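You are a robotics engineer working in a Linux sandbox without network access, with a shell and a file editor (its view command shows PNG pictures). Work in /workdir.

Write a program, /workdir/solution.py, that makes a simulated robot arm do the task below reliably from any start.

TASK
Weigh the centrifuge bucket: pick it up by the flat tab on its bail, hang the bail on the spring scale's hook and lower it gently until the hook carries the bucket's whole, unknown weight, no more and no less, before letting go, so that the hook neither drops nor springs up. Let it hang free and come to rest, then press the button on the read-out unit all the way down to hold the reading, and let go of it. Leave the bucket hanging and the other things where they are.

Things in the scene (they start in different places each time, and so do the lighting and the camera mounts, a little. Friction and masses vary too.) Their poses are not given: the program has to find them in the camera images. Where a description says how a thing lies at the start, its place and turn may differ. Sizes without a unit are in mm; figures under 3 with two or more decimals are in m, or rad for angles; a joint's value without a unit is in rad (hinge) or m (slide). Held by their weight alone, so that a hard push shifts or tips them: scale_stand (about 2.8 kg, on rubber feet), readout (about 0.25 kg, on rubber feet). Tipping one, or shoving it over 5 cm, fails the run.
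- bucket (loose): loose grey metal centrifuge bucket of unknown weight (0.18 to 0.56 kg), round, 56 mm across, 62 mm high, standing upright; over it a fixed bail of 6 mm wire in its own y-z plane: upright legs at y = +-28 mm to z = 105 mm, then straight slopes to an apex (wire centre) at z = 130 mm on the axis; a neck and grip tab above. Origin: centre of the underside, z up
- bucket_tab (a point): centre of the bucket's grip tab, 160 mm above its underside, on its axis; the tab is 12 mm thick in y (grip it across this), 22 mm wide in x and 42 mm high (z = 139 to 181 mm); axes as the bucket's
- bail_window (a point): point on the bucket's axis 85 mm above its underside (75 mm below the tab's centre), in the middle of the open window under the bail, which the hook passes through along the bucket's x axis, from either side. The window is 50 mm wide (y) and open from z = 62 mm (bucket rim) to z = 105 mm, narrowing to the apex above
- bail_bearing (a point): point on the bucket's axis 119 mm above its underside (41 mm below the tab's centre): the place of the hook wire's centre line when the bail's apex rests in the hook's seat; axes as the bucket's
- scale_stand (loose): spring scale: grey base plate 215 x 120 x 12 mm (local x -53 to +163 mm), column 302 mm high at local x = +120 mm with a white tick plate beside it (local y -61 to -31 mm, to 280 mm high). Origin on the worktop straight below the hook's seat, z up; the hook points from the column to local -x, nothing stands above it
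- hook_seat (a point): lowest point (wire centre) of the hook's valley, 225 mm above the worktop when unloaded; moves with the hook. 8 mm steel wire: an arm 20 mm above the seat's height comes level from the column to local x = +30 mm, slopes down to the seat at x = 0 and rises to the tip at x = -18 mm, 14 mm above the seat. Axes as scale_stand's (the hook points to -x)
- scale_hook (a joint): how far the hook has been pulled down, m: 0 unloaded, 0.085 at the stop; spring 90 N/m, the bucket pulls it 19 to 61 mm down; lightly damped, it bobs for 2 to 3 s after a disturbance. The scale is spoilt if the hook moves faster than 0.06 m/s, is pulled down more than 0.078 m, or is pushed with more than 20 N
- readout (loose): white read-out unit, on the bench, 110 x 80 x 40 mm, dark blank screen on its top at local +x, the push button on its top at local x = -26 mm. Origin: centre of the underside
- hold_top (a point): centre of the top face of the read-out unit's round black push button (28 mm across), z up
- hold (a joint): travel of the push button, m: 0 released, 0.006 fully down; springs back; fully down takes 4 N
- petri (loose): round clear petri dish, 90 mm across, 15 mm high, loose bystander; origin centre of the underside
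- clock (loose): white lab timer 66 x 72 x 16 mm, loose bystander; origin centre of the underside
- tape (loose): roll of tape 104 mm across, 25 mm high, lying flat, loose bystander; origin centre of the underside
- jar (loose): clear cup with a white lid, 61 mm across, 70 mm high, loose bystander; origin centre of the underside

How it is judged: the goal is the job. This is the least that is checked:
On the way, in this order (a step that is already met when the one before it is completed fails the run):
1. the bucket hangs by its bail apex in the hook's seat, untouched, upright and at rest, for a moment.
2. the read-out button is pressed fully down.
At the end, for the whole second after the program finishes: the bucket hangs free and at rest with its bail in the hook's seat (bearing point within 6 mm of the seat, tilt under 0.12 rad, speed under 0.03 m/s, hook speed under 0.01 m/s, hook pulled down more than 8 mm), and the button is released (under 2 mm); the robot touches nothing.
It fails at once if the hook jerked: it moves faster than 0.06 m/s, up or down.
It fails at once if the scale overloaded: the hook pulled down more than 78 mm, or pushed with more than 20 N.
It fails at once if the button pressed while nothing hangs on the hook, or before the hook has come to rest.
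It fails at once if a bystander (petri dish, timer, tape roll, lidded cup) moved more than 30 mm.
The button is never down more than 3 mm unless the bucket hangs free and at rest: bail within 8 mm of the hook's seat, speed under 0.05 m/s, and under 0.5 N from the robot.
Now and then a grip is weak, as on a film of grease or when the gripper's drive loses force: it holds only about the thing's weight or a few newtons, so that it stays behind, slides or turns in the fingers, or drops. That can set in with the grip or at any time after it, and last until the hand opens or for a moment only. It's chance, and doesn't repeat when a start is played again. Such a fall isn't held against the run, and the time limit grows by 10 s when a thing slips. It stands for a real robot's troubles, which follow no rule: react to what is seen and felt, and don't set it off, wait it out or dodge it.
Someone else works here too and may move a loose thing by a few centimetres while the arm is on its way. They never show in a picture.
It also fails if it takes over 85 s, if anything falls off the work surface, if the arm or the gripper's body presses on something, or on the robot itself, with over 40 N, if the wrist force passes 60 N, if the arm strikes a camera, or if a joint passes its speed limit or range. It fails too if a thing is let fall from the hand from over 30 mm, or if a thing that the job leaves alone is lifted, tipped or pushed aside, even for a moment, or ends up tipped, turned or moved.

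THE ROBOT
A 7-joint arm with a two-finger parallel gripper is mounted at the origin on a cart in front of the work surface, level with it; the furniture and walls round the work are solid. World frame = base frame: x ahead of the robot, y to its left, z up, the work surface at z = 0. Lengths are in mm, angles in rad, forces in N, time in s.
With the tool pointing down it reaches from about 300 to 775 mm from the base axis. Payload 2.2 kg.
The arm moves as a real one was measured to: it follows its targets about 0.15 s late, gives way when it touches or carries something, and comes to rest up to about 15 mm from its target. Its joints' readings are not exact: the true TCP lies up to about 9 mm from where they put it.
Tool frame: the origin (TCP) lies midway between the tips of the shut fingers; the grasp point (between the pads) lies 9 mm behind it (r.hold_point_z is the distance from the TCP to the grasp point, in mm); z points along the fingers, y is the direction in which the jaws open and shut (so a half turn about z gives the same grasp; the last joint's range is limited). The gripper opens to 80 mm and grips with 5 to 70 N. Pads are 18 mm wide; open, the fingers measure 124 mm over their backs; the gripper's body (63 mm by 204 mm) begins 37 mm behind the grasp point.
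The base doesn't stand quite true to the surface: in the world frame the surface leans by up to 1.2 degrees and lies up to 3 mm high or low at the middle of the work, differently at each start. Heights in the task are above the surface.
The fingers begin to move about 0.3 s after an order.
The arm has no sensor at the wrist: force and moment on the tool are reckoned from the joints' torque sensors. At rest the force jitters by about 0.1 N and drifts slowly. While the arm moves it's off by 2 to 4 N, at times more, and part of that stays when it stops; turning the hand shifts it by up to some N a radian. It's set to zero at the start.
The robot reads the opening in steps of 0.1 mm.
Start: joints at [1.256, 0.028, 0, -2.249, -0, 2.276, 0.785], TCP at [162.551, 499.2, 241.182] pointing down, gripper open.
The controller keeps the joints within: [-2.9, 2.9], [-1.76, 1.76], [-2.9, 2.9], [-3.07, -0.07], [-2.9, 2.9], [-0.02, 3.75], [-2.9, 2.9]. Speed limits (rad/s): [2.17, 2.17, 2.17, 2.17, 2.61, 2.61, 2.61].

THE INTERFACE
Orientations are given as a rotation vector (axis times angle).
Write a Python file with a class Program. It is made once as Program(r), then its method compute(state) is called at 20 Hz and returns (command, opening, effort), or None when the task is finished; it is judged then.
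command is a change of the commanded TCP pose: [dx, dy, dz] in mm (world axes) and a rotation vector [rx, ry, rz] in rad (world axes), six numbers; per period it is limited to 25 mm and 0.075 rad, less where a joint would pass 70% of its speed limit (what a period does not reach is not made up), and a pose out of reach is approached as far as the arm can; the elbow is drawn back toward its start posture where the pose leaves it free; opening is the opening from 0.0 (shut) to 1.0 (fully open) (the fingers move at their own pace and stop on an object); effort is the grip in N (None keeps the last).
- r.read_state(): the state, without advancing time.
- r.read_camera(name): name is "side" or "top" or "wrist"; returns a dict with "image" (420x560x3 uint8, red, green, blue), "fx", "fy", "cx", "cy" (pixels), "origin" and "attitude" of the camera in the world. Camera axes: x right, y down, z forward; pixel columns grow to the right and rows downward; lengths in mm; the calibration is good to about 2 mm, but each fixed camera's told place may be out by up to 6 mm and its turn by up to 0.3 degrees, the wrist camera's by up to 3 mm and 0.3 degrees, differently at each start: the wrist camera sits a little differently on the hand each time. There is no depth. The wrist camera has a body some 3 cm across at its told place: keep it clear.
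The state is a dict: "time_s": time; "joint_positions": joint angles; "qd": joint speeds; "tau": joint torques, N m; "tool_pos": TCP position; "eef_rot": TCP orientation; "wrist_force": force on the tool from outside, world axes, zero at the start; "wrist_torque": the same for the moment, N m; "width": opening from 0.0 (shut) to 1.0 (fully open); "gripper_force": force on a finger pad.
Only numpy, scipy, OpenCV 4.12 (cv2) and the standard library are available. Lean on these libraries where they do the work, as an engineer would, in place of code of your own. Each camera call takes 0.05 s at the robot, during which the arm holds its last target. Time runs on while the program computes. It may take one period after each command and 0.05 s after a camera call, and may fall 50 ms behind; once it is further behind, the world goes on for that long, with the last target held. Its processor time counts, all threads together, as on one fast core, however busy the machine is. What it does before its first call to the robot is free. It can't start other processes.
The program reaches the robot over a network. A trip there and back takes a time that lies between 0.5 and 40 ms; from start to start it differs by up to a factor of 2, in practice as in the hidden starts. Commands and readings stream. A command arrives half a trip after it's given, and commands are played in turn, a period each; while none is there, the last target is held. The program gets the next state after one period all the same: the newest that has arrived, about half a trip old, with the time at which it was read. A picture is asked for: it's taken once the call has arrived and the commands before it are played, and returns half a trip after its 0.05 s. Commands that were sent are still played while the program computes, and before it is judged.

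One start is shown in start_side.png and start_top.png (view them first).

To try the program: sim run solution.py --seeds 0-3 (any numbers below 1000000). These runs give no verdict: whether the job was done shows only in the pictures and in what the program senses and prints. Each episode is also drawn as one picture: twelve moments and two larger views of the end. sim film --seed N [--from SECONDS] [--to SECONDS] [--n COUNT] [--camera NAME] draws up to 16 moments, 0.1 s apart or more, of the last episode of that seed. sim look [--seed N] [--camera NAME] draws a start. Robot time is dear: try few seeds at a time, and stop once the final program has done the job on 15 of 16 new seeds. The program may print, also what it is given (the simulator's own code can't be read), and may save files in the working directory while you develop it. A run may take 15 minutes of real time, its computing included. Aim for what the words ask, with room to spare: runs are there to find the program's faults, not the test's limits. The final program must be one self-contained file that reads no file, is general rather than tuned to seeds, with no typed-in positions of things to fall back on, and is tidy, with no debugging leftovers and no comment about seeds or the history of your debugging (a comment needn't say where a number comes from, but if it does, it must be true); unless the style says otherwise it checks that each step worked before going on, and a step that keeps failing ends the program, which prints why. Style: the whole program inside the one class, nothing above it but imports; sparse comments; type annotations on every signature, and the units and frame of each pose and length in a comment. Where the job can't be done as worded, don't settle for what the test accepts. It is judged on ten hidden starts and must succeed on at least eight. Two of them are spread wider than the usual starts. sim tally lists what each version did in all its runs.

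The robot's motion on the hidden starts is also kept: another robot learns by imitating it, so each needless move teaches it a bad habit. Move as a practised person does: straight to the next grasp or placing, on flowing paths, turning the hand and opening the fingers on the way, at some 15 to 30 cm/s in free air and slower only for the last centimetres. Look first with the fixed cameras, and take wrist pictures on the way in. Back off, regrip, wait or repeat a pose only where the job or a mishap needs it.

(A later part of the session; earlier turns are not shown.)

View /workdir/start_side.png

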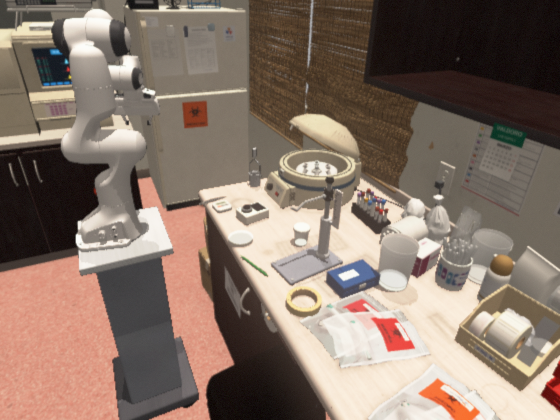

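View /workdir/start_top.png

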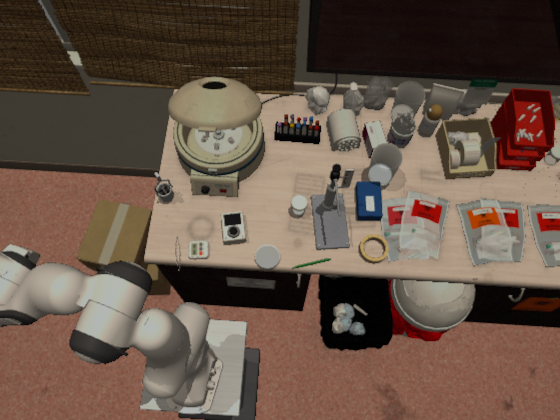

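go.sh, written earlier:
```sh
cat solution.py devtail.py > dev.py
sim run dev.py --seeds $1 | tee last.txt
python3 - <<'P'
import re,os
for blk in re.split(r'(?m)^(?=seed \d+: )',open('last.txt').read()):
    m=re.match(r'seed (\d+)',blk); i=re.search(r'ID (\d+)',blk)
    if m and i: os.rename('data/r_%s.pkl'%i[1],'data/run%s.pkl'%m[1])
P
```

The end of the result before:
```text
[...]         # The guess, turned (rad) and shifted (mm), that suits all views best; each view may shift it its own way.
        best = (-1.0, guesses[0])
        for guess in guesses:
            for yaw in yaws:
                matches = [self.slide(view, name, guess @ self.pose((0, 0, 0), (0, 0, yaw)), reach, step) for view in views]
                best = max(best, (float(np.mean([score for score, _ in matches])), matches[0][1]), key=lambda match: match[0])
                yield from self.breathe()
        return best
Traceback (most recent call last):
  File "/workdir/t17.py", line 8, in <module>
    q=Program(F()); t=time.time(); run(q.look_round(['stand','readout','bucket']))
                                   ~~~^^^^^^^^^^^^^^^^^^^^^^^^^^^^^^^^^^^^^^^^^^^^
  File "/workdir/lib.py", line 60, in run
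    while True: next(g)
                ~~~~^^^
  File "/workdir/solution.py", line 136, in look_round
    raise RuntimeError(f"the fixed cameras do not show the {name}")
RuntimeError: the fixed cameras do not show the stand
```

```bash
cd /workdir && cat -n solution.py | sed -n 1,400p
```

```bash
cd /workdir && cat -n solution.py | sed -n 400,800p; cat t17.py; cat lib.py; cat go.sh; cat devtail.py; cat ed.py
```

```text
     1	import time
     2	from collections import deque
     3	from collections.abc import Callable, Generator, Sequence
     4	from typing import Any
     5	
     6	import cv2
     7	import numpy as np
     8	from scipy.spatial.transform import Rotation
     9	
    10	
    11	class Program:
    12	    """Hangs the centrifuge bucket on the spring scale and presses the hold button.
    13	
    14	    Lengths are in mm, angles in rad, forces in N, times in s. A pose is a 4x4 matrix, in the world frame
    15	    unless a comment says otherwise. A waypoint is a TCP pose in the world as (x, y, z, tilt x, tilt y, yaw).
    16	    """
    17	
    18	    PERIOD = 0.05  # s
    19	    DELAY = 0.14  # s from a command until the joints' drives act on it
    20	    LAG = 0.21  # s from a command until the arm is there
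    21	    START_SAG = 1.57  # mm that the TCP hangs below its target at the start
    22	    TRAVEL = 190.0  # mm/s, mean speed in free air
    23	    TURNING = 0.75  # rad/s, mean
    24	    LOWERING = 18.0  # mm/s, onto and with the hook
    25	    SPRING = 0.09  # N/mm, the scale
    26	    PAD_SPRING = 26.0  # N of pad force per mm of commanded opening
    27	    STROKE = 80.0  # mm, full opening
    28	    AJAR = 44.0  # mm, opening round the tab
    29	    GRIP, FIRM_GRIP = 40.0, 70.0  # N
    30	    GRIP_HEIGHT = 158.0  # mm, grasp point in the bucket's frame
    31	    BEARING = (0.0, 0.0, 119.0)  # mm, bucket's frame
    32	    TAB_TOP = (0.0, 0.0, 181.0)  # mm, bucket's frame
    33	    SEAT = 225.0  # mm, stand's frame, unloaded
    34	    THREAD_GAP = 23.0  # mm, bearing above the seat while the hook passes the window
    35	    TIP = (-18.0, 0.0, 239.0)  # mm, stand's frame
    36	    BUTTON = (-26.0, 0.0, 64.0)  # mm, read-out's frame
    37	    # Points (mm, the thing's frame) that the wrist camera must have in view to locate a thing.
    38	    LANDMARKS = {"bucket": ((0, 0, 0), (0, 0, 105)), "stand": ((-50, 0, 12),), "readout": (BUTTON,)}
    39	    FINGER_ROW = 340  # px, the fingers fill the wrist picture from here down
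    40	
    41	    # Per link: modified DH a, d (m) and alpha (rad); mass (kg) and its centre (m, link frame). The last includes the hand.
    42	    LINKS = np.array([
    43	        (0, 0.333, 0, 4.9707, 0.0039, 0.0021, -0.0476),
    44	        (0, 0, -np.pi / 2, 0.6469, -0.0031, -0.0287, 0.0035),
    45	        (0, 0.316, np.pi / 2, 3.2286, 0.0275, 0.0393, -0.0665),
    46	        (0.0825, 0, np.pi / 2, 3.5879, -0.0532, 0.1044, 0.0275),
    47	        (-0.0825, 0.384, -np.pi / 2, 1.2259, -0.0120, 0.0411, -0.0384),
    48	        (0, 0, np.pi / 2, 1.6666, 0.0601, -0.0141, -0.0105),
    49	        (0.088, 0, np.pi / 2, 1.4820, 0.0016, 0.0015, 0.0999),
    50	    ])
    51	    FLANGE = 0.107  # m along the last joint's axis
    52	    # The arm follows its target like springs and dampers on the joints and on the flange (SI units).
    53	    JOINT_SPRINGS, JOINT_DAMPERS = np.array([40, 30, 50, 25, 35, 25, 10]), np.array([4, 6, 5, 5, 3, 2, 1])
    54	    FLANGE_SPRINGS, FLANGE_DAMPERS = np.array([750, 750, 750, 15, 15, 15]), np.array([37, 37, 37, 2, 2, 2])
    55	
    56	    def __init__(self, r: Any) -> None:
    57	        cv2.setNumThreads(1)
    58	        self.r = r
    59	        self.shapes = self.build_shapes()
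    60	        self.script = self.job()
    61	        self.opening, self.effort = 1.0, self.GRIP
    62	        self.things: dict[str, np.ndarray] = {}  # poses in the world
    63	        self.bench: np.ndarray | None = None  # a pose on the bench, as the wrist camera saw it
    64	        self.held = np.eye(4)  # the bucket in the tool frame
    65	        self.strokes: list[list[np.ndarray]] = []  # waypoint changes still to come, per half period
    66	        self.half_periods = 2  # how many of them the next command covers
    67	        self.trail: deque[np.ndarray] = deque(maxlen=20)  # time, reference waypoint, commanded waypoint
    68	        self.trim = np.zeros(6)  # added to the reference waypoint
    69	        self.trimming, self.slack = True, 0.0  # slack: sideways error that is left alone, mm
    70	        self.feel: list[tuple[float, float, float]] = []  # time, vertical force, worth of the sample
    71	        self.last_shot = -1.0
    72	        self.tool = self.pose(r.read_state()["tool_pos"])
    73	        self.read(r.read_state())
    74	        self.start = self.goal = np.r_[self.tool[:3, 3] + (0, 0, self.START_SAG), 0, 0, self.yaw_of(self.tool)]
    75	        self.reference, self.sent = self.goal.copy(), self.tool_pose(self.goal)
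    76	        self.trail.append(np.r_[self.now, self.goal, self.goal])
    77	        self.find_vertical()
    78	
    79	    def compute(self, state: dict) -> tuple[np.ndarray, float, float] | None:
    80	        self.read(state)
    81	        try:
    82	            next(self.script)
    83	        except StopIteration:
    84	            return None
    85	        except RuntimeError as reason:
    86	            print(f"Stopped: {reason}")
    87	            return None
    88	        return self.steer(), self.opening, self.effort
    89	
    90	    def read(self, state: dict) -> None:
    91	        self.state, self.now, self.began = state, state["time_s"], time.process_time()
    92	        # The force error changes with travel and stays put at rest, so only moving samples average it out.
    93	        travel = np.linalg.norm(state["tool_pos"] - self.tool[:3, 3])
    94	        self.feel.append((self.now, state["wrist_force"][2], min(1.0, travel / 1.5)))
    95	        self.tool = self.pose(state["tool_pos"], state["eef_rot"])
    96	        self.width = state["width"] * self.STROKE  # mm
    97	
    98	    # ---------------------------------------------------------------- the job
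    99	
   100	    def job(self) -> Generator:
   101	        self.last_view = self.digest(self.r.read_camera("wrist"))
   102	        self.mount = np.linalg.solve(self.tool, self.last_view["pose"])  # the camera in the tool frame
   103	        yield from self.look_round(["stand", "readout", "bucket"])
   104	        for _ in range(4):
   105	            yield from self.pick()
   106	            if (yield from self.lift()) and (yield from self.thread()) and (yield from self.lower()):
   107	                yield from self.let_go()
   108	                break
   109	            self.halt()
   110	            if self.width < 10 and self.over_hook(20):
   111	                break
   112	            yield from self.recover()
   113	        else:
   114	            raise RuntimeError("the bucket keeps slipping from the grip")
   115	        yield from self.watch()
   116	        yield from self.reach_button()
   117	        yield from self.press()
   118	
   119	    def look_round(self, names: Sequence[str]) -> Generator:
   120	        views = [self.with_edges(self.digest(self.r.read_camera(camera)), 1) for camera in ("top", "side")]
   121	        for name in names:
   122	            rough, fine, least = {  # turns to try (rad) and the score that counts as found
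   123	                "stand": ((0, np.pi), np.linspace(-0.12, 0.12, 7), 0.35),
   124	                "readout": ((0,), np.linspace(-0.15, 0.15, 5), 0.35),
   125	                "bucket": (np.arange(4) * np.pi / 4, np.arange(16) * np.pi / 16, 0.22),
   126	            }[name]
   127	            guesses = yield from self.propose(views[0], name)
   128	            if name == "bucket":
   129	                # Not on the read-out, nor where the wrist camera has just looked in vain.
   130	                taken = [self.things[other][:2, 3] for other in ("readout", "bucket") if other in self.things]
   131	                guesses = [guess for guess in guesses if np.linalg.norm(guess[:2, 3] - taken, axis=1).min() > 50]
   132	            _, pose = yield from self.survey(views, name, guesses, rough, 18, 3)
   133	            score, pose = yield from self.survey(views, name, [pose], fine, 15, 2.5)
   134	            self.things[name] = self.standing(pose, self.vertical)
   135	            if score < least:
   136	                raise RuntimeError(f"the fixed cameras do not show the {name}")
   137	
   138	    def approach(self, name: str, aim: Callable[[bool], np.ndarray], ready: Callable[[], bool], speed: float, tail: float) -> Generator[None, None, bool]:
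   139	        # Heads for aim(False), correcting it from wrist pictures, and once ready() runs on to aim(True) at `speed` mm/s.
   140	        # Returns `tail` s before the end of that stroke, or False if the bucket slips on the way to the stand.
   141	        final, seen, misses = False, False, 0
   142	        self.glide(aim(False), self.TRAVEL, least=max(self.remaining(), 0.4))
   143	        while not final or self.remaining() > tail:
   144	            yield
   145	            near = self.in_view(self.things[name], self.LANDMARKS[name]) and self.within(260 if name == "readout" or final else 130, 0.7) or not self.remaining()
   146	            if name == "stand":
   147	                if not self.keep_hold():
   148	                    return False
   149	                near = near and not (final and self.bearing()[0] > -55)
   150	                if not near and self.due(0.6):
   151	                    yield from self.track_held(self.hidden_by((yield from self.shoot()), "hook", self.things["stand"]))
   152	                    self.amend(aim(final))
   153	            if near and self.due(0.3):
   154	                view = yield from self.shoot()
   155	                if name == "stand":
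   156	                    yield from self.track_held(self.hidden_by(view, "hook", self.things["stand"]))
   157	                    view = self.hidden_by(view, "bucket", view["pose"] @ np.linalg.solve(self.mount, self.held))
   158	                if not (seen and (yield from self.track(name, view, False))):
   159	                    if final:
   160	                        final = False
   161	                        self.halt()
   162	                    seen = yield from self.track(name, view, True)
   163	                    misses += not seen
   164	                    if misses > 5 and name == "bucket":
   165	                        return False
   166	                    if misses > 5:
   167	                        raise RuntimeError(f"the wrist camera does not show the {name}")
   168	                self.amend(aim(final))
   169	            if seen and not final and ready():
   170	                final = True
   171	                self.glide(aim(True), speed)
   172	        return True
   173	
   174	    def turn_bucket(self, margin: float) -> None:
   175	        # Of the bucket's two like sides, takes the one that turns the hand least between its start and the hook.
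   176	        if np.cos(self.yaw_of(self.things["bucket"]) - max((self.start[5] + self.yaw_of(self.things["stand"])) / 2, 0.55)) < -margin:
   177	            self.things["bucket"] = self.things["bucket"] @ self.pose((0, 0, 0), (0, 0, np.pi))
   178	
   179	    def grasp_waypoint(self, final: bool) -> np.ndarray:
   180	        # The grasp or, before it, a place above it.
   181	        self.turn_bucket(0.3)
   182	        grasp = self.things["bucket"] @ self.pose((0, 0, self.GRIP_HEIGHT - self.r.hold_point_z), (np.pi, 0, 0))
   183	        _, across, along = self.apply(np.linalg.inv(grasp), self.goal[:3])
   184	        above = 0 if final else np.clip(-along, 0, 72) if abs(across) < 25 else 72
   185	        return self.waypoint(grasp @ self.pose((0, 0, -above)))
   186	
   187	    def fetch(self) -> Generator[None, None, bool]:
   188	        return (yield from self.approach("bucket", self.grasp_waypoint, lambda: self.within(28, 0.25), 55, 0.4))
   189	
   190	    def pick(self) -> Generator:
   191	        self.turn_bucket(0.0)
   192	        self.effort = self.GRIP
   193	        began = self.now
   194	        if not (yield from self.fetch()):
   195	            self.glide(np.r_[self.goal[:2], self.start[2] + 80, 0, 0, self.goal[5]], self.TRAVEL)
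   196	            self.glide(np.r_[self.start[:2], self.goal[2:5], self.start[5]], self.TRAVEL)
   197	            yield from self.wait(self.remaining())
   198	            yield from self.look_round(["bucket"])
   199	            self.turn_bucket(0.0)
   200	            if not (yield from self.fetch()):
   201	                raise RuntimeError("no upright bucket is to be seen")
   202	        self.opening = 0.0
   203	        yield from self.until(lambda: self.width < 25, 2.0)
   204	        self.tare = self.mean_force(began)
   205	        yield from self.until(lambda: self.width < 13, 1.0)
   206	        yield from self.wait(0.1)
   207	        self.home = self.things["bucket"]
   208	        if self.bench is None:
   209	            self.bench = self.home
   210	            for name in ("stand", "readout"):
   211	                self.things[name] = self.on_bench(self.things[name])
   212	        self.held = np.linalg.solve(self.tool, self.home)
   213	
   214	    def lift(self) -> Generator[None, None, bool]:
   215	        # Checks that the bucket comes along while it is still low enough to be set straight down again.
   216	        grasped, seen = self.held, False
   217	        if not 10 < self.width < 13:
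   218	            return False
   219	        self.glide(self.goal + (0, 0, 95, 0, 0, 0), 85)
   220	        while self.tool[2, 3] < self.home[2, 3] + self.GRIP_HEIGHT + 25:
   221	            if self.due(0.25):
   222	                seen = yield from self.track_held((yield from self.shoot()))
   223	            shifted = abs(self.held[2, 3] - grasped[2, 3]) > 4 or self.held[:3, 2] @ grasped[:3, 2] < np.cos(0.1)
   224	            if shifted or self.weak():
   225	                return False
   226	            yield
   227	        self.lifted = self.now
   228	        return seen
   229	
   230	    def hook_waypoint(self, x: float, z: float) -> np.ndarray:
   231	        # The bucket upright with its bearing point at x, z (mm) from the unloaded seat, along the hook and up.
   232	        bucket = self.things["stand"] @ self.pose((x, 0, self.SEAT + self.THREAD_GAP - self.BEARING[2]))
   233	        bucket[:3, 3] += (z - self.THREAD_GAP) * self.vertical
   234	        return self.waypoint(bucket @ np.linalg.inv(self.held))
   235	
   236	    def bearing(self) -> np.ndarray:
   237	        # mm from the unloaded seat, in the stand's axes
   238	        return self.apply(np.linalg.solve(self.things["stand"], self.tool @ self.held), self.BEARING) - (0, 0, self.SEAT)
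   239	
   240	    def over_hook(self, reach: float) -> bool:
   241	        x, y, _ = self.bearing()
   242	        return bool(x > -reach and abs(y) < 30)
   243	
   244	    def weak(self) -> bool:
   245	        return self.state["gripper_force"] < 0.9 * self.GRIP
   246	
   247	    def keep_hold(self) -> bool:
   248	        # Squeezes harder when the grip gives, and tells whether the tab still sits well enough between the pads.
   249	        if self.weak():
   250	            self.effort = self.FIRM_GRIP
   251	        tab_top = self.apply(self.held, self.TAB_TOP)  # mm, tool frame
   252	        return bool(self.width > 10 and tab_top[2] < -12 and -self.held[2, 2] > np.cos(0.25))
   253	
   254	    def thread(self) -> Generator[None, None, bool]:
   255	        def aim(final: bool) -> np.ndarray:
   256	            # A bucket that comes from beside the hook swings wider, to meet the tip from the front.
   257	            x, y, _ = self.bearing()
   258	            return self.hook_waypoint(0 if final else -78 - (np.clip(x + 50, 0, 40) if abs(y) > 60 else 0), self.THREAD_GAP)
   259	
   260	        def ready() -> bool:
   261	            return self.in_view(self.things["stand"], [self.TIP], self.last_view) and self.within(16, 0.12)
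   262	
   263	        return (yield from self.approach("stand", aim, ready, 55, 0.25))
   264	
   265	    def lower(self) -> Generator[None, None, bool]:
   266	        # Lowers until the hand carries nothing, and gives way sideways so that the bail finds the seat.
   267	        rough = (self.mean_force(self.lifted) - self.tare) / self.SPRING  # mm, from the noisy wrist force
   268	        height, rest, speed = self.THREAD_GAP, rough, 0.0  # the bearing's set and balanced heights (mm), mm/s
   269	        free, recent = deque([self.load()], maxlen=10), deque(maxlen=6)
   270	        end = self.now + 12
   271	        while len(recent) < recent.maxlen or abs(np.mean(recent)) > 0.06 or abs(speed) > 2:
   272	            if self.width < 10:
   273	                return False
   274	            if self.effort == self.GRIP and self.weak():
   275	                self.effort = self.FIRM_GRIP
   276	            if self.now > end:
   277	                raise RuntimeError("the hook does not take the bucket's weight")
   278	            load, z = self.load(), self.bearing()[2]
   279	            if z > 3:
   280	                free.append(load)
   281	            elif z < -3:
   282	                self.slack = 3.5
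   283	                self.trim[:2] += 1.5 * self.PERIOD * (load - np.mean(free, axis=0))[:2]
   284	                recent.append(load[2])
   285	            rest += 0.2 * (min(z, 0) + load[2] / self.SPRING - rest)
   286	            rest = float(np.clip(np.clip(rest, rough - 16, rough + 16), -67, -14))
   287	            speed += np.clip(np.clip(2.8 * (rest - height), -self.LOWERING, self.LOWERING) - speed, -4, 4)
   288	            height += speed * self.PERIOD
   289	            self.glide(self.hook_waypoint(0, height), np.inf, least=self.PERIOD)
   290	            if height - rest < 8:
   291	                self.effort = 5.0
   292	            yield
   293	        return True
   294	
   295	    def let_go(self) -> Generator:
   296	        # The pads ease off, so that what little load they still carry slides over to the hook.
   297	        self.trimming = False
   298	        gap, rate, eased = self.width - 0.11, 0.0, False  # mm, mm/s
   299	        first = self.state["gripper_force"]
   300	        forces = deque([first], maxlen=5)
   301	        while forces[-1] > 0.03 and gap < self.AJAR:
   302	            fall = max(0.9 * forces[-1], 0.7)  # N/s
   303	            stalled = len(forces) == 5 and forces[0] < 0.9 * first and forces[0] - forces[-1] < 0.5 * fall * 4 * self.PERIOD
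   304	            eased = eased or stalled or forces[-1] < 0.2
   305	            rate = min(rate * 1.2, max(2.0, gap - 12)) if eased else fall / self.PAD_SPRING
   306	            gap += rate * self.PERIOD
   307	            self.opening = gap / self.STROKE
   308	            yield
   309	            forces.append(self.state["gripper_force"])
   310	
   311	    def watch(self) -> Generator:
   312	        # Waits, with the fingers opening, until the bucket hangs in the seat and keeps still.
   313	        self.opening = self.AJAR / self.STROKE
   314	        stand = self.things["stand"]
   315	        places: deque[np.ndarray] = deque(maxlen=5)  # of the bucket's body
   316	        end = self.now + 15
   317	        while len(places) < places.maxlen or np.ptp(places, axis=0).max() > 1.5 or self.width < self.AJAR - 10:
   318	            if self.now > end:
   319	                raise RuntimeError("the bucket does not come to rest on the hook")
   320	            view = self.hidden_by((yield from self.shoot()), "hook", stand @ self.pose((0, 0, min(self.bearing()[2], 0))))
   321	            if (yield from self.track_held(view)):
   322	                places.append(self.apply(self.tool @ self.held, (0, 0, 45)))
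   323	            else:
   324	                places.clear()
   325	                hanging = [stand @ self.pose((0, 0, self.SEAT - self.BEARING[2] - pull)) for pull in range(18, 64, 3)]
   326	                _, guess = yield from self.survey([self.with_edges(view, 2)], "bucket", hanging, (0,), 5, 1)
   327	                self.held = np.linalg.solve(self.tool, guess)
   328	        x, y, z = self.bearing()
   329	        if np.hypot(x, y) > 7 or not -72 < z < -10:
   330	            raise RuntimeError("the bail does not rest in the hook's seat")
   331	
   332	    def clearance(self, point: np.ndarray, loaded: bool = True) -> float:
   333	        # Level gap (mm) between the hand at a waypoint and the scale, with or without the bucket, both taken as discs.
   334	        hand = self.apply(self.tool_pose(point), [(0, -72, 0), (0, 0, 0), (0, 72, 0), self.mount[:3, 3]])
   335	        scale = self.apply(self.things["stand"], [(-8, 0, 150), (30, 0, 150), (70, 0, 150), (120, 0, 150), (120, -46, 150)])
   336	        gaps = np.linalg.norm(hand[:, None, :2] - scale[:, :2], axis=2)
   337	        return float(np.min(gaps - np.array([[42], [56 if loaded else 32], [42], [22]]) - (40 if loaded else 12, 8, 8, 22, 18)))
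   338	
   339	    def button_waypoint(self, above: float) -> np.ndarray:
   340	        # `above` mm over the button, with the hand turned no more than it takes to keep clear of the scale.
   341	        place = self.apply(self.things["readout"], self.BUTTON) + (0, 0, above)
   342	        options = [np.r_[place, 0, 0, self.goal[5] + turn] for turn in np.linspace(-1.6, 1.6, 33)]
   343	        return max(options, key=lambda point: min(self.clearance(point), 28) - 3 * abs(point[5] - self.goal[5]))
   344	
   345	    def reach_button(self) -> Generator:
   346	        def height() -> float:
   347	            return self.goal[2] - self.apply(self.things["readout"], self.BUTTON)[2]
   348	
   349	        def aim(final: bool) -> np.ndarray:
   350	            return self.button_waypoint(12 if final else np.clip(height(), 25, 125))
   351	
   352	        # Up and back off the tab until the hand's body passes over the column, then across, and down once clear.
   353	        self.trimming, self.slack = True, 0.0
   354	        tab_top = self.apply(self.tool @ self.held, self.TAB_TOP)[2]
   355	        self.glide(np.r_[self.apply(self.things["stand"], (-30, 0, 295)), 0, 0, self.goal[5]], 110)
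   356	        yield from self.until(lambda: self.reference[2] > tab_top and self.remaining() < 0.3, 2.0)
   357	        self.opening, self.effort = 0.0, self.GRIP
   358	        self.glide(self.button_waypoint(height()), self.TRAVEL)
   359	        yield from self.until(lambda: self.clearance(self.reference) > min(20, self.clearance(self.goal) - 3), 5.0)
   360	        yield from self.approach("readout", aim, lambda: self.remaining() < 0.5, 120, 0.2)
   361	
   362	    def press(self) -> Generator:
   363	        rest = self.mean_force(self.now - 1.5)
   364	        top = self.apply(self.things["readout"], self.BUTTON)
   365	        self.glide(self.goal - (0, 0, 40, 0, 0, 0), 16, 0.08)
   366	        while np.median([force for _, force, _ in self.feel[-3:]]) < rest + 6:
   367	            if not self.remaining():
   368	                raise RuntimeError("the button gives no resistance")
   369	            self.trimming = self.tool[2, 3] > top[2] + 3
   370	            yield
   371	        self.halt()
   372	        yield from self.wait(0.35)
   373	        miss = self.tool[:3, 3] - top
   374	        pressed = self.state["wrist_force"][2] > rest + 6 and np.hypot(*miss[:2]) < 9 and -12 < miss[2] < 0
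   375	        self.glide(np.r_[top + (0, 0, 36), self.goal[3:]], 85)
   376	        yield from self.wait(self.remaining() + 0.25)
   377	        if not pressed:
   378	            raise RuntimeError("the button did not go all the way down")
   379	
   380	    def recover(self) -> Generator:
   381	        # Sets a slipping bucket down where it stood, or notes where it has fallen, and opens the hand.
   382	        def go(point: np.ndarray, speed: float, tail: float) -> Generator:
   383	            if self.width > 10:
   384	                self.glide(point, speed)
   385	                yield from self.until(lambda: self.remaining() <= tail or self.width < 10 or self.state["wrist_force"][2] > self.tare + 5, 10)
   386	
   387	        if self.over_hook(60):
   388	            yield from go(self.hook_waypoint(-78, self.THREAD_GAP), 70, 0.2)
   389	        place = self.waypoint(self.home @ np.linalg.inv(self.held))
   390	        if np.linalg.norm((place - self.goal)[:2]) > 25:
   391	            yield from go(np.r_[place[:2], self.goal[2], place[3:]], self.TRAVEL, 0.3)
   392	        yield from go(place, 70, 0.0)
   393	        self.halt()
   394	        self.things["bucket"] = self.on_bench(self.tool @ self.held)
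   395	        self.opening, self.slack = self.AJAR / self.STROKE if self.width > 10 else 1.0, 0.0
   396	        yield from self.until(lambda: self.width > 30, 1.5)
   397	        if self.clearance(self.grasp_waypoint(True), False) < -5:
   398	            raise RuntimeError("the bucket has fallen where the scale is in the hand's way")
   399	
   400	    # ---------------------------------------------------------------- force
```

```text
   400	    # ---------------------------------------------------------------- force
   401	
   402	    def find_vertical(self) -> None:
   403	        # The base leans: the true vertical (world axes) is the one that leaves the idle hand free of sideways load.
   404	        self.state = dict(self.state, qd=np.zeros(7))
   405	        loads = []
   406	        for self.vertical in np.array([(0, 0, 1.0), (1, 0, 1), (0, 1, 1)]):
   407	            loads.append(self.load()[:2])
   408	        self.vertical = np.r_[np.linalg.solve((loads[1:] - loads[0]).T, -loads[0]), 1.0]
   409	
   410	    def load(self) -> np.ndarray:
   411	        # Force on the tool (N, world axes), good at low speed. Joint torques and wrist force
   412	        # share their error, so their sum leaves the joints' friction; the arm's springs bear that and the load.
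   413	        state, frame, rows = self.state, np.eye(4), []
   414	        for (a, d, alpha, _, *centre), angle in zip(self.LINKS, state["joint_positions"]):
   415	            frame = frame @ self.pose((a, 0, 0), (alpha, 0, 0)) @ self.pose((0, 0, d), (0, 0, angle))
   416	            rows.append((frame[:3, 3], frame[:3, 2], self.apply(frame, centre)))
   417	        origins, axes, centres = np.array(rows).transpose(1, 0, 2)
   418	        levers = np.cross(axes[:, None], centres - origins[:, None]) @ self.vertical
   419	        gravity = 9.81 * np.triu(levers) @ self.LINKS[:, 3]
   420	        flange = origins[-1] + self.FLANGE * axes[-1]
   421	        jacobian = np.c_[np.cross(axes, flange - origins), axes].T
   422	        target = self.tool_pose(self.recall(self.DELAY)[6:])
   423	        turn = self.turn_of(target @ np.linalg.inv(self.tool))
   424	        stretch = np.r_[(target[:3, 3] - self.tool[:3, 3]) / 1000 + np.cross(turn, flange - self.tool[:3, 3] / 1000), turn]
   425	        drive = jacobian.T @ (self.FLANGE_SPRINGS * stretch - self.FLANGE_DAMPERS * (jacobian @ state["qd"]))
   426	        drive += self.JOINT_SPRINGS * (np.linalg.pinv(jacobian) @ stretch) - self.JOINT_DAMPERS * state["qd"]
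   427	        friction = state["tau"] + jacobian.T @ np.r_[state["wrist_force"], state["wrist_torque"]] - gravity
   428	        elbow = self.JOINT_SPRINGS * np.linalg.svd(jacobian)[2][-1]  # its target is not known
   429	        return np.linalg.solve(np.c_[jacobian.T, elbow], friction - drive)[:3]
   430	
   431	    def mean_force(self, since: float) -> float:
   432	        _, force, worth = np.array([sample for sample in self.feel if sample[0] >= since]).T
   433	        return float(np.average(force, weights=worth + 1e-3))
   434	
   435	    # ---------------------------------------------------------------- motion
   436	
   437	    def waypoint(self, pose: np.ndarray) -> np.ndarray:
   438	        tilt = np.array([pose[1, 2], -pose[0, 2], 0.0])
   439	        tilt /= np.sinc(np.arcsin(min(np.linalg.norm(tilt), 1.0)) / np.pi)
   440	        yaw = self.yaw_of(self.pose((0, 0, 0), -tilt) @ pose)
   441	        return np.r_[pose[:3, 3], tilt[:2], (yaw + 2.6) % (2 * np.pi) - 2.6]
   442	
   443	    def tool_pose(self, point: np.ndarray) -> np.ndarray:
   444	        return self.pose(point[:3], (*point[3:5], 0)) @ self.pose((0, 0, 0), (0, 0, point[5])) @ np.diag([1.0, -1, -1, 1])
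   445	
   446	    def glide(self, point: np.ndarray, speed: float, ramp: float = 0.35, least: float = 0.4) -> None:
   447	        # Strokes add up, so one begun before the last has ended rounds the corner between them.
   448	        # speed: mean, mm/s; ramp: share of the time spent speeding up; least: shortest time, s
   449	        change = point - self.goal
   450	        seconds = max(np.linalg.norm(change[:3]) / speed, np.linalg.norm(change[3:]) / self.TURNING, least)
   451	        count = round(2 * seconds / self.PERIOD)
   452	        phase = (np.arange(count) + 0.5) / count
   453	        pace = np.sin(np.pi / 2 * np.minimum(np.minimum(phase, 1 - phase) / ramp, 1)) ** 1.5
   454	        self.strokes.append(list(np.outer(pace / pace.sum(), change)))
   455	        self.goal = point.copy()
   456	
   457	    def amend(self, point: np.ndarray, seconds: float = 1.0) -> None:
   458	        self.glide(point, 70, least=float(np.clip(self.remaining(), 0.3, seconds)))
   459	
   460	    def halt(self) -> None:
   461	        step = sum((stroke[0] for stroke in self.strokes), np.zeros(6))
   462	        self.strokes = [[step * share for share in np.linspace(0.9, 0.1, 6)]]
   463	        self.goal = self.reference + sum(self.strokes[0])
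   464	
   465	    def remaining(self) -> float:
   466	        return max(map(len, self.strokes), default=0) * self.PERIOD / 2
   467	
   468	    def within(self, distance: float, turn: float) -> bool:
   469	        left = self.goal - self.reference
   470	        return bool(np.linalg.norm(left[:3]) < distance and abs(left[5]) < turn)
   471	
   472	    def steer(self) -> np.ndarray:
   473	        count, self.half_periods = self.half_periods, 2
   474	        self.reference = self.reference + sum(step for stroke in self.strokes for step in stroke[:count])
   475	        self.strokes = [stroke[count:] for stroke in self.strokes if len(stroke) > count]
   476	        if self.trimming:
   477	            self.update_trim()
   478	        target = self.tool_pose(self.reference + self.trim)
   479	        command = np.r_[target[:3, 3] - self.sent[:3, 3], self.turn_of(target @ np.linalg.inv(self.sent))]
   480	        command /= max(1.0, np.linalg.norm(command[:3]) / 22, np.linalg.norm(command[3:]) / 0.068)
   481	        self.sent[:3, :3] = self.pose((0, 0, 0), command[3:])[:3, :3] @ self.sent[:3, :3]
   482	        self.sent[:3, 3] += command[:3]
   483	        self.trail.append(np.r_[self.now, self.reference, self.waypoint(self.sent)])
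   484	        return command
   485	
   486	    def recall(self, ago: float) -> np.ndarray:
   487	        times, *columns = np.array(self.trail).T
   488	        return np.array([np.interp(self.now - ago, times, column) for column in columns])
   489	
   490	    def update_trim(self) -> None:
   491	        # Friction and load pull the arm off its target; an integrator trims that away.
   492	        # At speed the error along the path is mostly lag and is left alone.
   493	        expected = self.recall(self.LAG)[:6]
   494	        error, ahead = expected - self.waypoint(self.tool), self.reference - expected
   495	        error[:3] -= ahead[:3] * (error[:3] @ ahead[:3]) / (ahead[:3] @ ahead[:3] + 15**2)
   496	        error[:2] *= max(0.0, 1 - self.slack / (np.linalg.norm(error[:2]) + 1e-9))
   497	        error[5] /= 1 + (ahead[5] / 0.04) ** 2
   498	        limit = np.array([15, 15, 15, 0.05, 0.05, 0.05])
   499	        self.trim = np.clip(self.trim + error * (2.8, 2.8, 2.8, 2.0, 2.0, 2.0) * self.PERIOD, -limit, limit)
   500	
   501	    def wait(self, seconds: float) -> Generator:
   502	        for _ in range(round(seconds / self.PERIOD)):
   503	            yield
   504	
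   505	    def until(self, done: Callable[[], bool], seconds: float) -> Generator:
   506	        end = self.now + seconds
   507	        while not done() and self.now < end:
   508	            yield
   509	
   510	    def breathe(self) -> Generator:
   511	        # Long computations give way to the next command while the arm moves.
   512	        if self.strokes and time.process_time() - self.began > 0.03:
   513	            yield
   514	
   515	    # ---------------------------------------------------------------- wrist camera
   516	
   517	    def due(self, interval: float) -> bool:
   518	        return self.now >= self.last_shot + interval
   519	
   520	    def in_view(self, pose: np.ndarray, points: Sequence, view: dict | None = None) -> bool:
   521	        # points: mm in the frame `pose`; without a view, as the wrist camera stands now
   522	        pixels, _ = self.project(view or dict(self.last_view, pose=self.tool @ self.mount), pose, np.array(points))
   523	        return bool(np.all((pixels > (30, 15)) & (pixels < (530, self.FINGER_ROW - 10))))
   524	
   525	    def shoot(self) -> Generator[None, None, dict]:
   526	        # A picture holds the arm's target for a period; the commands on either side make up for that.
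   527	        self.half_periods = 3
   528	        yield
   529	        self.half_periods, self.last_shot = 3, self.now
   530	        shot = self.r.read_camera("wrist")
   531	        self.read(self.r.read_state())
   532	        self.last_view = self.digest(shot)
   533	        self.last_view["screen"][self.FINGER_ROW:] = 0
   534	        return self.last_view
   535	
   536	    def hidden_by(self, view: dict, name: str, pose: np.ndarray) -> dict:
   537	        # The view with that thing marked as standing in front of whatever lies deeper.
   538	        screen = view["screen"].copy()
   539	        for part in (part for layer in self.shapes[name][::-1] for part in layer):
   540	            pixels, depth = self.project(view, pose, part)
   541	            patch = cv2.convexHull(np.rint(pixels).astype(np.int32))
   542	            cv2.fillConvexPoly(screen, patch, float(depth.mean()))
   543	            cv2.polylines(screen, [patch], True, float(depth.mean()), 5)
   544	        return dict(view, screen=np.minimum(screen, view["screen"]))
   545	
   546	    @staticmethod
   547	    def spread(sigmas: Sequence[float], pivot: float) -> np.ndarray:
   548	        # Doubt about a pose (mm and rad, its own axes), with the tilts taken about a point `pivot` mm up its z axis.
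   549	        lever = np.eye(6)
   550	        lever[0, 4], lever[1, 3] = -pivot, pivot
   551	        return lever @ np.diag(sigmas)
   552	
   553	    def track(self, name: str, view: dict, wide: bool) -> Generator[None, None, bool]:
   554	        # Updates the thing's pose from a wrist picture, searching near its last place or for some cm round it.
   555	        shape, guess = {"stand": "hook and plate"}.get(name, name), self.things[name]
   556	        if wide:
   557	            yaws = np.arange(-6, 6) * np.pi / 12 if name == "bucket" else np.linspace(-0.36, 0.36, 9)
   558	            _, guess = yield from self.survey([self.with_edges(view, 4)], shape, [guess], yaws, 66, 3)
   559	        small = self.with_edges(view, 2)
   560	        _, guess = yield from self.survey([small], shape, [guess], (-0.06, 0, 0.06) if wide else (0,), 6, 0.75)
   561	        parts = [shape]
   562	        if name == "stand" and self.in_view(guess, [self.TIP], view):
   563	            # Hook and plate are matched one by one; what they differ by is the stand's tilt.
   564	            parts = ["hook", "plate"]
   565	            hook, guess = (self.slide(small, part, guess, 9, 0.6)[1] for part in parts)
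   566	            x, y, _ = np.linalg.solve(guess, hook)[:3, 3] / self.SEAT
   567	            guess = guess @ self.pose((0, 0, 0), (-y, x, 0))
   568	        found = yield from self.fit(view, shape, guess, self.spread((5, 5, 0.08 if name == "stand" else 4, 0.008, 0.008, 0.1), 0), (8, 5, 3))
   569	        if min(self.match(view, part, found) for part in parts) < 0.55 or not self.in_view(found, self.LANDMARKS[name], view):
   570	            return False
   571	        self.things[name] = found
   572	        return True
   573	
   574	    def track_held(self, view: dict) -> Generator[None, None, bool]:
   575	        # Updates the bucket's pose in the tool frame, also trying poses it may have slid or turned to.
   576	        view = dict(view, pose=self.mount)
   577	        spread = self.spread((2, 1, 2, 0.01, 0.03, 0.02), self.GRIP_HEIGHT)
   578	        found = yield from self.fit(view, "bucket", self.held, spread, (6, 3))
   579	        quality = self.match(view, "bucket", found)
   580	        if quality < 0.7:
   581	            guesses = [self.pose((0, 0, drop), (0, pitch, 0)) @ self.held for drop in range(-12, 25, 4) for pitch in np.linspace(-0.2, 0.2, 5)]
   582	            _, guess = yield from self.survey([self.with_edges(view, 2)], "bucket", guesses, (0,), 4, 1)
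   583	            other = yield from self.fit(view, "bucket", guess, 2 * spread, (8, 5, 3))
   584	            quality, found = max((quality, found), (self.match(view, "bucket", other), other), key=lambda result: result[0])
   585	        if quality > 0.55:
   586	            self.held = found
   587	        return quality > 0.55
   588	
   589	    # ---------------------------------------------------------------- geometry
   590	
   591	    @staticmethod
   592	    def pose(position: Sequence[float], turn: Sequence[float] = (0.0, 0.0, 0.0)) -> np.ndarray:
   593	        # position in mm and rotation vector in rad, both in the parent frame
   594	        matrix = np.eye(4)
   595	        matrix[:3, :3] = cv2.Rodrigues(np.array(turn, float))[0]
   596	        matrix[:3, 3] = position
   597	        return matrix
   598	
   599	    @staticmethod
   600	    def turn_of(pose: np.ndarray) -> np.ndarray:
   601	        return Rotation.from_matrix(pose[:3, :3]).as_rotvec()
   602	
   603	    @staticmethod
   604	    def yaw_of(pose: np.ndarray) -> float:
   605	        return float(np.arctan2(pose[1, 0], pose[0, 0]))
   606	
   607	    @staticmethod
   608	    def apply(pose: np.ndarray, points: np.ndarray | Sequence[float]) -> np.ndarray:
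   609	        return np.asarray(points, float) @ pose[:3, :3].T + pose[:3, 3]
   610	
   611	    def standing(self, pose: np.ndarray, up: np.ndarray) -> np.ndarray:
   612	        # The same place and yaw, with the z axis along `up` (near the world's z).
   613	        return self.pose(pose[:3, 3], (-up[1], up[0], 0)) @ self.pose((0, 0, 0), (0, 0, self.yaw_of(pose)))
   614	
   615	    def on_bench(self, pose: np.ndarray) -> np.ndarray:
   616	        x, y, _ = pose[:3, 3]
   617	        z = self.bench[2, 3] - (pose[:2, 3] - self.bench[:2, 3]) @ self.vertical[:2]
   618	        return self.standing(self.pose((x, y, z), (0, 0, self.yaw_of(pose))), self.bench[:3, 2])
   619	
   620	    @staticmethod
   621	    def build_shapes() -> dict[str, list[list[np.ndarray]]]:
   622	        # Convex parts as point clouds (mm, the thing's own frame), in layers from front to back.
   623	        k = np.arange(160) + 0.5
   624	        height = 1 - k / 80
   625	        ball = np.c_[np.sqrt(1 - height**2) * np.cos(2.39996 * k), np.sqrt(1 - height**2) * np.sin(2.39996 * k), height]
   626	        angle = np.linspace(0, 2 * np.pi, 40, endpoint=False)
   627	
   628	        def wire(radius: float, *path: tuple[float, float, float]) -> list[np.ndarray]:
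   629	            return [np.r_[ball * radius + a, ball * radius + b] for a, b in zip(path, path[1:])]
   630	
   631	        def drum(x: float, y: float, radius: float, *levels: float) -> np.ndarray:
   632	            return np.vstack([np.c_[x + radius * np.cos(angle), y + radius * np.sin(angle), 0 * angle + z] for z in levels])
   633	
   634	        def box(xs: Sequence[float], ys: Sequence[float], zs: Sequence[float]) -> np.ndarray:
   635	            return np.array([(x, y, z) for x in xs for y in ys for z in zs], float)
< truncated lines 237-314 >
...g level shifts of up to `reach` mm: its score and its pose.
   714	        points, pixels, normals = self.outline(view, name, pose, 2.0)
   715	        if len(points) < 12:
   716	            return 0.0, pose
   717	        grid = np.arange(-reach, reach + step / 2, step)
   718	        shifts = np.stack(np.meshgrid(grid, grid), -1).reshape(-1, 2).astype(np.float32)
   719	        flow = np.stack([self.project(view, self.pose(axis) @ pose, points)[0] - pixels for axis in np.eye(3)[:2]])
   720	        moved = (shifts @ flow.reshape(2, -1).astype(np.float32)).reshape(len(shifts), -1, 2) + pixels.astype(np.float32)
   721	        edges = cv2.remap(view["edges"], moved, None, cv2.INTER_LINEAR)
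   722	        wanted = np.c_[normals[:, 0] ** 2 - normals[:, 1] ** 2, 2 * normals[:, 0] * normals[:, 1]].astype(np.float32)
   723	        scores = edges.reshape(len(shifts), -1) @ wanted.ravel() / len(points)
   724	        best = (scores - 0.025 * (shifts**2).sum(1) / reach**2).argmax()
   725	        return float(scores[best]), self.pose((*shifts[best], 0)) @ pose
   726	
   727	    def edge_rows(self, view: dict, name: str, pose: np.ndarray, span: int) -> tuple[np.ndarray, np.ndarray, np.ndarray]:
   728	        # Per contour point: px it moves per twist of the thing, px to the nearest edge, that edge's strength.
   729	        points, pixels, normals = self.outline(view, name, pose, 4.0)
   730	        if not len(points):
   731	            return np.zeros((0, 6)), np.zeros(0), np.zeros(0)
   732	        offsets = np.arange(-span - 2, span + 3)
   733	        probes = (pixels[:, None] + offsets[:, None] * normals[:, None]).astype(np.float32)
   734	        profile = cv2.remap(view["image"], probes, None, cv2.INTER_LINEAR, borderMode=cv2.BORDER_REPLICATE)
   735	        slope = np.linalg.norm(profile[:, 2:] - profile[:, :-2], axis=2) / 2
   736	        before, here, after = slope[:, :-2], slope[:, 1:-1], slope[:, 2:]
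   737	        strength = np.where((here >= before) & (here > after), here**2 / (here**2 + 0.03**2), 0)
   738	        pick = np.arange(len(points)), (strength * np.exp(-((offsets[2:-2] / span) ** 2))).argmax(1)
   739	        bend = np.minimum(before[pick] - 2 * here[pick] + after[pick], -1e-6)
   740	        gaps = pick[1] - span + np.clip((before[pick] - after[pick]) / (2 * bend), -0.5, 0.5)
   741	        relative = np.linalg.solve(view["pose"], pose)
   742	        local = self.apply(relative, points)
   743	        across = normals * view["focal"] / local[:, 2:]
   744	        pull = np.c_[across, -(across * local[:, :2]).sum(1) / local[:, 2]] @ relative[:3, :3]
   745	        return np.c_[pull, np.cross(points, pull)], gaps, strength[pick]
   746	
   747	    def fit(self, view: dict, name: str, guess: np.ndarray, spread: np.ndarray, spans: Sequence[int]) -> Generator[None, None, np.ndarray]:
   748	        # Robust least squares of the outline on the picture's edges, sought within each of `spans` (px) in turn.
   749	        pose, stiffness = guess, np.linalg.inv(spread @ spread.T)
   750	        for span in spans:
   751	            jacobian, gaps, strength = self.edge_rows(view, name, pose, span)
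   752	            away = np.linalg.solve(pose, guess)
   753	            restoring, twist = stiffness @ np.r_[away[:3, 3], self.turn_of(away)], np.zeros(6)
   754	            for width in np.geomspace(span, max(span / 5, 0.6), 6):
   755	                weighted = jacobian.T * (strength / (1 + ((gaps - jacobian @ twist) / width) ** 2) ** 2)
   756	                twist = np.linalg.solve(weighted @ jacobian + stiffness, weighted @ gaps + restoring)
   757	            pose = pose @ self.pose(twist[:3], twist[3:])
   758	            yield from self.breathe()
   759	        return pose
   760	
   761	    def match(self, view: dict, name: str, pose: np.ndarray) -> float:
   762	        # Share of the outline that lies on edges of the picture.
   763	        _, gaps, strength = self.edge_rows(view, name, pose, 3)
   764	        return float(np.sum((abs(gaps) < (2.0 if name == "hook" else 1.3)) & (strength > 0.3)) / max(len(gaps), 15))
   765	
   766	    def propose(self, view: dict, name: str) -> Generator[None, None, list[np.ndarray]]:
   767	        # Likely world poses within the arm's reach, from a light-and-dark sketch matched on a plan view.
   768	        cell = 4.0  # mm
   769	        level, half, turns, middle = {"bucket": (45, 11, 1, 0), "stand": (12, 34, 18, 55), "readout": (42, 14, 24, 0)}[name]  # mm, cells, count, mm
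   770	        x, y = np.meshgrid(np.arange(150, 1010, cell), np.arange(-860, 860, cell))
   771	        pixels = self.project(view, np.eye(4), np.dstack([x, y, 0 * x + level]))[0].astype(np.float32)
   772	        plan = cv2.remap(view["image"], pixels, None, cv2.INTER_LINEAR, borderMode=cv2.BORDER_REPLICATE) @ np.float32((1, 0 if name == "readout" else 2, 0))
   773	        x, y = x[half:-half, half:-half], y[half:-half, half:-half]
   774	        u, v = np.meshgrid(*[np.arange(-half, half + 1) * cell] * 2)
   775	        yaws = np.linspace(-1, 1, turns, endpoint=False) * (np.pi / 2 if name == "stand" else np.pi)
   776	        maps = []
   777	        for yaw in yaws:
   778	            a, b = u * np.cos(yaw) + v * np.sin(yaw), v * np.cos(yaw) - u * np.sin(yaw)
   779	            if name == "bucket":
   780	                dark, known = np.hypot(a, b) < 29, np.hypot(a, b) < 44
   781	            elif name == "stand":
   782	                dark, known = (abs(a) < 108) & (abs(b) < 60), (abs(a) < 124) & (abs(b) < 76) & ((abs(a) > 84) | (abs(b) > 36))
   783	            else:
   784	                dark, known = (np.hypot(a + 26, b) < 20) | ((abs(a - 26) < 22) & (abs(b) < 30)), (abs(a) < 55) & (abs(b) < 40)
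   785	            sketch = np.where(known, dark[known].mean() - dark, 0).astype(np.float32)
   786	            maps.append(cv2.matchTemplate(plan, sketch, cv2.TM_CCOEFF_NORMED))
   787	            yield from self.breathe()
   788	        score, turn = np.max(maps, 0), np.argmax(maps, 0)
   789	        score[(np.hypot(x, y) < 300) | (np.hypot(x, y) > 820 + middle) | (score < cv2.dilate(score, np.ones((9, 9), np.uint8)))] = -1
   790	        best = np.argsort(score, axis=None)[::-1][:14]
   791	        return [self.pose((x.flat[i], y.flat[i], 0), (0, 0, yaws[turn.flat[i]])) @ self.pose((-middle, 0, 0)) for i in best]
   792	
   793	    def survey(self, views: Sequence[dict], name: str, guesses: Sequence[np.ndarray], yaws: Sequence[float], reach: float, step: float) -> Generator[None, None, tuple[float, np.ndarray]]:
   794	        # The guess, turned (rad) and shifted (mm), that suits all views best; each view may shift it its own way.
   795	        best = (-1.0, guesses[0])
   796	        for guess in guesses:
   797	            for yaw in yaws:
   798	                matches = [self.slide(view, name, guess @ self.pose((0, 0, 0), (0, 0, yaw)), reach, step) for view in views]
   799	                best = max(best, (float(np.mean([score for score, _ in matches])), matches[0][1]), key=lambda match: match[0])
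   800	                yield from self.breathe()
from an import *; import time
GT=pickle.load(open('data/gt.pkl','rb')); GT[0]=(p.pose((502,135,0)),GT[0][1])
for i in range(48):
    d=load(i)
    class F(FR):
        def read_state(_): return d['state']
        def read_camera(_,n): return d[n]
    q=Program(F()); t=time.time(); run(q.look_round(['stand','readout','bucket']))
    e=[np.linalg.norm(q.things[n][:2,3]-G[:2,3]) for n,G in zip(('bucket','stand'),GT[i])]
    print(i,'%.2f'%(time.time()-t),np.round(e),q.things['readout'][:2,3].round(),end=' || ' if i%3<2 else '\n')
import pickle,glob,re,os,numpy as np,cv2
from scipy.spatial.transform import Rotation as R
def proj(c,P):
    q=(np.asarray(P,float)-c['origin'])@R.from_rotvec(c['attitude']).as_matrix()
    return np.stack([c['fx']*q[...,0]/q[...,2]+c['cx'],c['fy']*q[...,1]/q[...,2]+c['cy']],-1)
def back(c,uv,z):
    d=R.from_rotvec(c['attitude']).as_matrix()@np.array([(uv[0]-c['cx'])/c['fx'],(uv[1]-c['cy'])/c['fy'],1])
    return c['origin']+d*(z-c['origin'][2])/d[2]
def ortho(c,z,x0=250,x1=900,y0=-500,y1=600,s=1.):
    X,Y=np.meshgrid(np.arange(x1,x0,-s),np.arange(y1,y0,-s),indexing='ij')
    uv=proj(c,np.stack([X,Y,X*0+z],-1)).astype(np.float32)
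    return cv2.remap(c['image'],uv[...,0],uv[...,1],cv2.INTER_CUBIC)
def load(i): return pickle.load(open(f'data/start{i}.pkl','rb'))
def save(im,n='z'): cv2.imwrite(f'pics/{n}.png',np.ascontiguousarray(im[...,::-1]))
def grid(ims,n):
    ims=list(ims)
    while len(ims)%n: ims.append(ims[0]*0)
    return np.vstack([np.hstack(ims[i:i+n]) for i in range(0,len(ims),n)])
COL=[(220,0,0),(0,150,0),(0,0,230),(200,140,0),(160,0,160),(0,160,160),(0,0,0)]
def plot(t,panels,name='z',W=1800,H=220):
    out=[]
    for title,Y in panels:
        Y=np.asarray(Y,float).reshape(len(t),-1); im=np.full((H,W,3),255,np.uint8)
        lo,hi=np.nanmin(Y),np.nanmax(Y); hi+=1e-9
        fx=lambda x:60+(x-t[0])/(t[-1]-t[0])*(W-70); fy=lambda y:H-15-(y-lo)/(hi-lo)*(H-30)
        def ticks(a,b,n):
            s=10**np.floor(np.log10((b-a)/n)); s*=[m for m in (1,2,5,10) if (b-a)/(s*m)<=n*1.3][0]
            return np.arange(np.ceil(a/s)*s,b,s)
        for y in ticks(lo,hi,7):
            cv2.line(im,(60,int(fy(y))),(W,int(fy(y))),(220,220,220)); cv2.putText(im,'%.4g'%round(y,8),(2,int(fy(y))+4),0,.4,(0,0,0))
        for x in ticks(t[0],t[-1],30):
            cv2.line(im,(int(fx(x)),0),(int(fx(x)),H),(220,220,220)); cv2.putText(im,'%.4g'%x,(int(fx(x)),H-3),0,.4,(0,0,0))
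        for k in range(Y.shape[1]):
            cv2.polylines(im,[(np.c_[fx(t),fy(Y[:,k])]*8).astype(np.int32)],False,COL[k%7],1,cv2.LINE_AA,3)
        cv2.putText(im,title,(70,14),0,.5,(0,0,0)); im[-1]=0; out.append(im)
    save(np.vstack(out),name)
def arr(L): return {k:np.array([l[k] for l in L]) for k in L[0]}
DH=[(0,.333,0),(0,0,-np.pi/2),(0,.316,np.pi/2),(.0825,0,np.pi/2),(-.0825,.384,-np.pi/2),(0,0,np.pi/2),(.088,0,np.pi/2)]
def fk(q):
    T=np.eye(4); Ts=[]
    for (a,d,al),th in zip(DH,q):
        ca,sa,c,s=np.cos(al),np.sin(al),np.cos(th),np.sin(th)
        T=T@np.array([[c,-s,0,a],[s*ca,c*ca,-sa,-d*sa],[s*sa,c*sa,ca,d*ca],[0,0,0,1]]); Ts.append(T)
    return Ts
def jac(q,p):
    return np.array([np.r_[np.cross(T[:3,2],p/1e3-T[:3,3]),T[:3,2]] for T in fk(q)]).T
def gregr(q):
    # regressor: gravity torque vs (m, mc) of every link
    Ts=fk(q); Y=np.zeros((7,28)); g=np.array([0,0,9.81])
    for k,T in enumerate(Ts):
        for j in range(k+1):
            z,o=Ts[j][:3,2],Ts[j][:3,3]
            Y[j,4*k]=z@np.cross(T[:3,3]-o,g)
            for a in range(3): Y[j,4*k+1+a]=z@np.cross(T[:3,a],g)
    return Y
MM=[(4.970684,.003875,.002081,-.04762),(.646926,-.003141,-.02872,.003495),(3.228604,.027518,.039252,-.066502),(3.587895,-.05317,.104419,.027454),(1.225946,-.011953,.041065,-.038437),(1.666555,.060149,-.014117,-.010517),(.735522,.010517,-.004252,.061597)]
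PHI=np.array([[m,m*x,m*y,m*z] for m,x,y,z in MM]); PHI[6]+=.76*np.array([1,-.007,.007,.107+.03]); PHI=PHI.ravel()
def run(g):
    try:
        while True: next(g)
    except StopIteration as e: return e.value
def draw(p,shot,items,box=None,k=3,g=1.):
    im=cv2.resize(np.clip(shot['image']*float(g),0,255).astype(np.uint8),None,fx=k,fy=k,interpolation=cv2.INTER_CUBIC); v=p.digest(shot)
    for i,(n,T) in enumerate(items):
        for u in p.outline(v,n,T,4.)[1]: cv2.circle(im,tuple(np.rint(((u+.5)*k-.5)*8).astype(int)),8,[(255,0,0),(0,255,0),(0,0,255)][i%3],-1,cv2.LINE_AA,3)
    if box is not None:
        x,y,w,h=[int(a*k) for a in box]; im=np.pad(im,((1000,1000),(1000,1000),(0,0)))[y+1000:y+h+1000,x+1000:x+w+1000]
    return im
def show(p,T): return np.r_[T[:3,3],T[:2,2]*1000,p.yaw_of(T)].round(3)
np.set_printoptions(suppress=True,linewidth=170,precision=3)
cat solution.py devtail.py > dev.py
[ -n "$2" ] && echo "FAULT=$2" >> dev.py
sim run dev.py --seeds $1 | tee last.txt
python3 - <<'P'
import re,os
for blk in re.split(r'(?m)^(?=seed \d+: )',open('last.txt').read()):
    m=re.match(r'seed (\d+)',blk); i=re.search(r'ID (\d+)',blk)
    if m and i: os.rename('data/r_%s.pkl'%i[1],'data/run%s.pkl'%m[1])
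P


import pickle as _pk
_Base = Program
class _R:
    def __init__(s, r, o): s.r=r; s.o=o; s.hold_point_z=r.hold_point_z
    def read_state(s): return s.r.read_state()
    def read_camera(s, n):
        c=s.r.read_camera(n); o=s.o
        o._pics.append(dict(c,name=n,t=o.now,tag=o._tag,things=dict(o.things),held=o.held)); return c
class Program(_Base):
    def __init__(s, r):
        s._pics=[]; s._log=[]; s._ev=[]; s._tag=''; s._msg=[]
        for n in ('look_round','pick','lift','thread','lower','let_go','watch','reach_button','press','recover'):
            s._wrap(n)
        for n in ('track','track_held'): s._wrap2(n)
        super().__init__(_R(r,s))
    def _wrap(s,n):
        f=getattr(s,n)
        def g(*a):
            s._tag=n; s._msg.append('%s@%.1f'%(n,s.now)); v=yield from f(*a); return v
        setattr(s,n,g)
    def _wrap2(s,n):
        f=getattr(s,n)
        def g(*a):
            k=len(s._pics)-1; s._q=[]; v=yield from f(*a); name=a[0] if n=='track' else 'held'
            s._ev.append((s.now,k,name,v,s.things[name] if n=='track' else s.held,s._q)); return v
        setattr(s,n,g)
    _q=[]
    def match(s,*a):
        v=super().match(*a); s._q.append(round(v,2)); return v
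    def compute(s, st):
        t0=time.process_time()
        try: out=super().compute(st)
        except Exception:
            import traceback; print(traceback.format_exc()); out=None
        if FAULT and out is not None and s._tag in ('thread','lower'):
            if not hasattr(s,'_tf'):
                s._tf=s.now+FAULT[int(abs(s._pics[2]['origin'][1])*1e3)%len(FAULT)]
            if s._tf<s.now<s._tf+.35: out=(out[0],13/80,out[2]); s._msg.append('DROP') if s._msg[-1]!='DROP' else 0
        s._log.append(dict(st,ref=s.reference.copy(),trim=s.trim.copy(),meas=s.waypoint(s.tool),op=s.opening,load=s.load() if s.trail else np.zeros(3),tag=s._tag,cpu=time.process_time()-t0,bear=s.bearing() if 'stand' in s.things else np.full(3,np.nan)))
        if out is None:
            o=[p for p in s._pics if p['name']=='side'][0]['origin']
            for i in range(AFTER): s.r.read_camera('wrist')
            _pk.dump((s._log,s._pics,s._ev,{k:getattr(s,k,None) for k in ('tare','pull','mount','lifted','things')}),open('data/r_%d.pkl'%abs(o[1]*1e5),'wb'))
            print('ID %d'%abs(o[1]*1e5),' '.join(s._msg),'')
        return out
AFTER=0
FAULT=None
import re
s=open('solution.py').read()
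def rep(a,b):
    global s
    assert s.count(a)>=1,a
    s=s.replace(a,b)
def fn(name,new):
    global s
    a=s.index('    def %s('%name); m=re.search(r'\n\n    (def |@|# -----)',s[a:]); e=a+m.start() if m else len(s)-1
    s=s[:a]+new.strip('\n')+s[e:] if new.strip() else s[:a]+s[e+2:]
def done(): open('solution.py','w').write(s)
```

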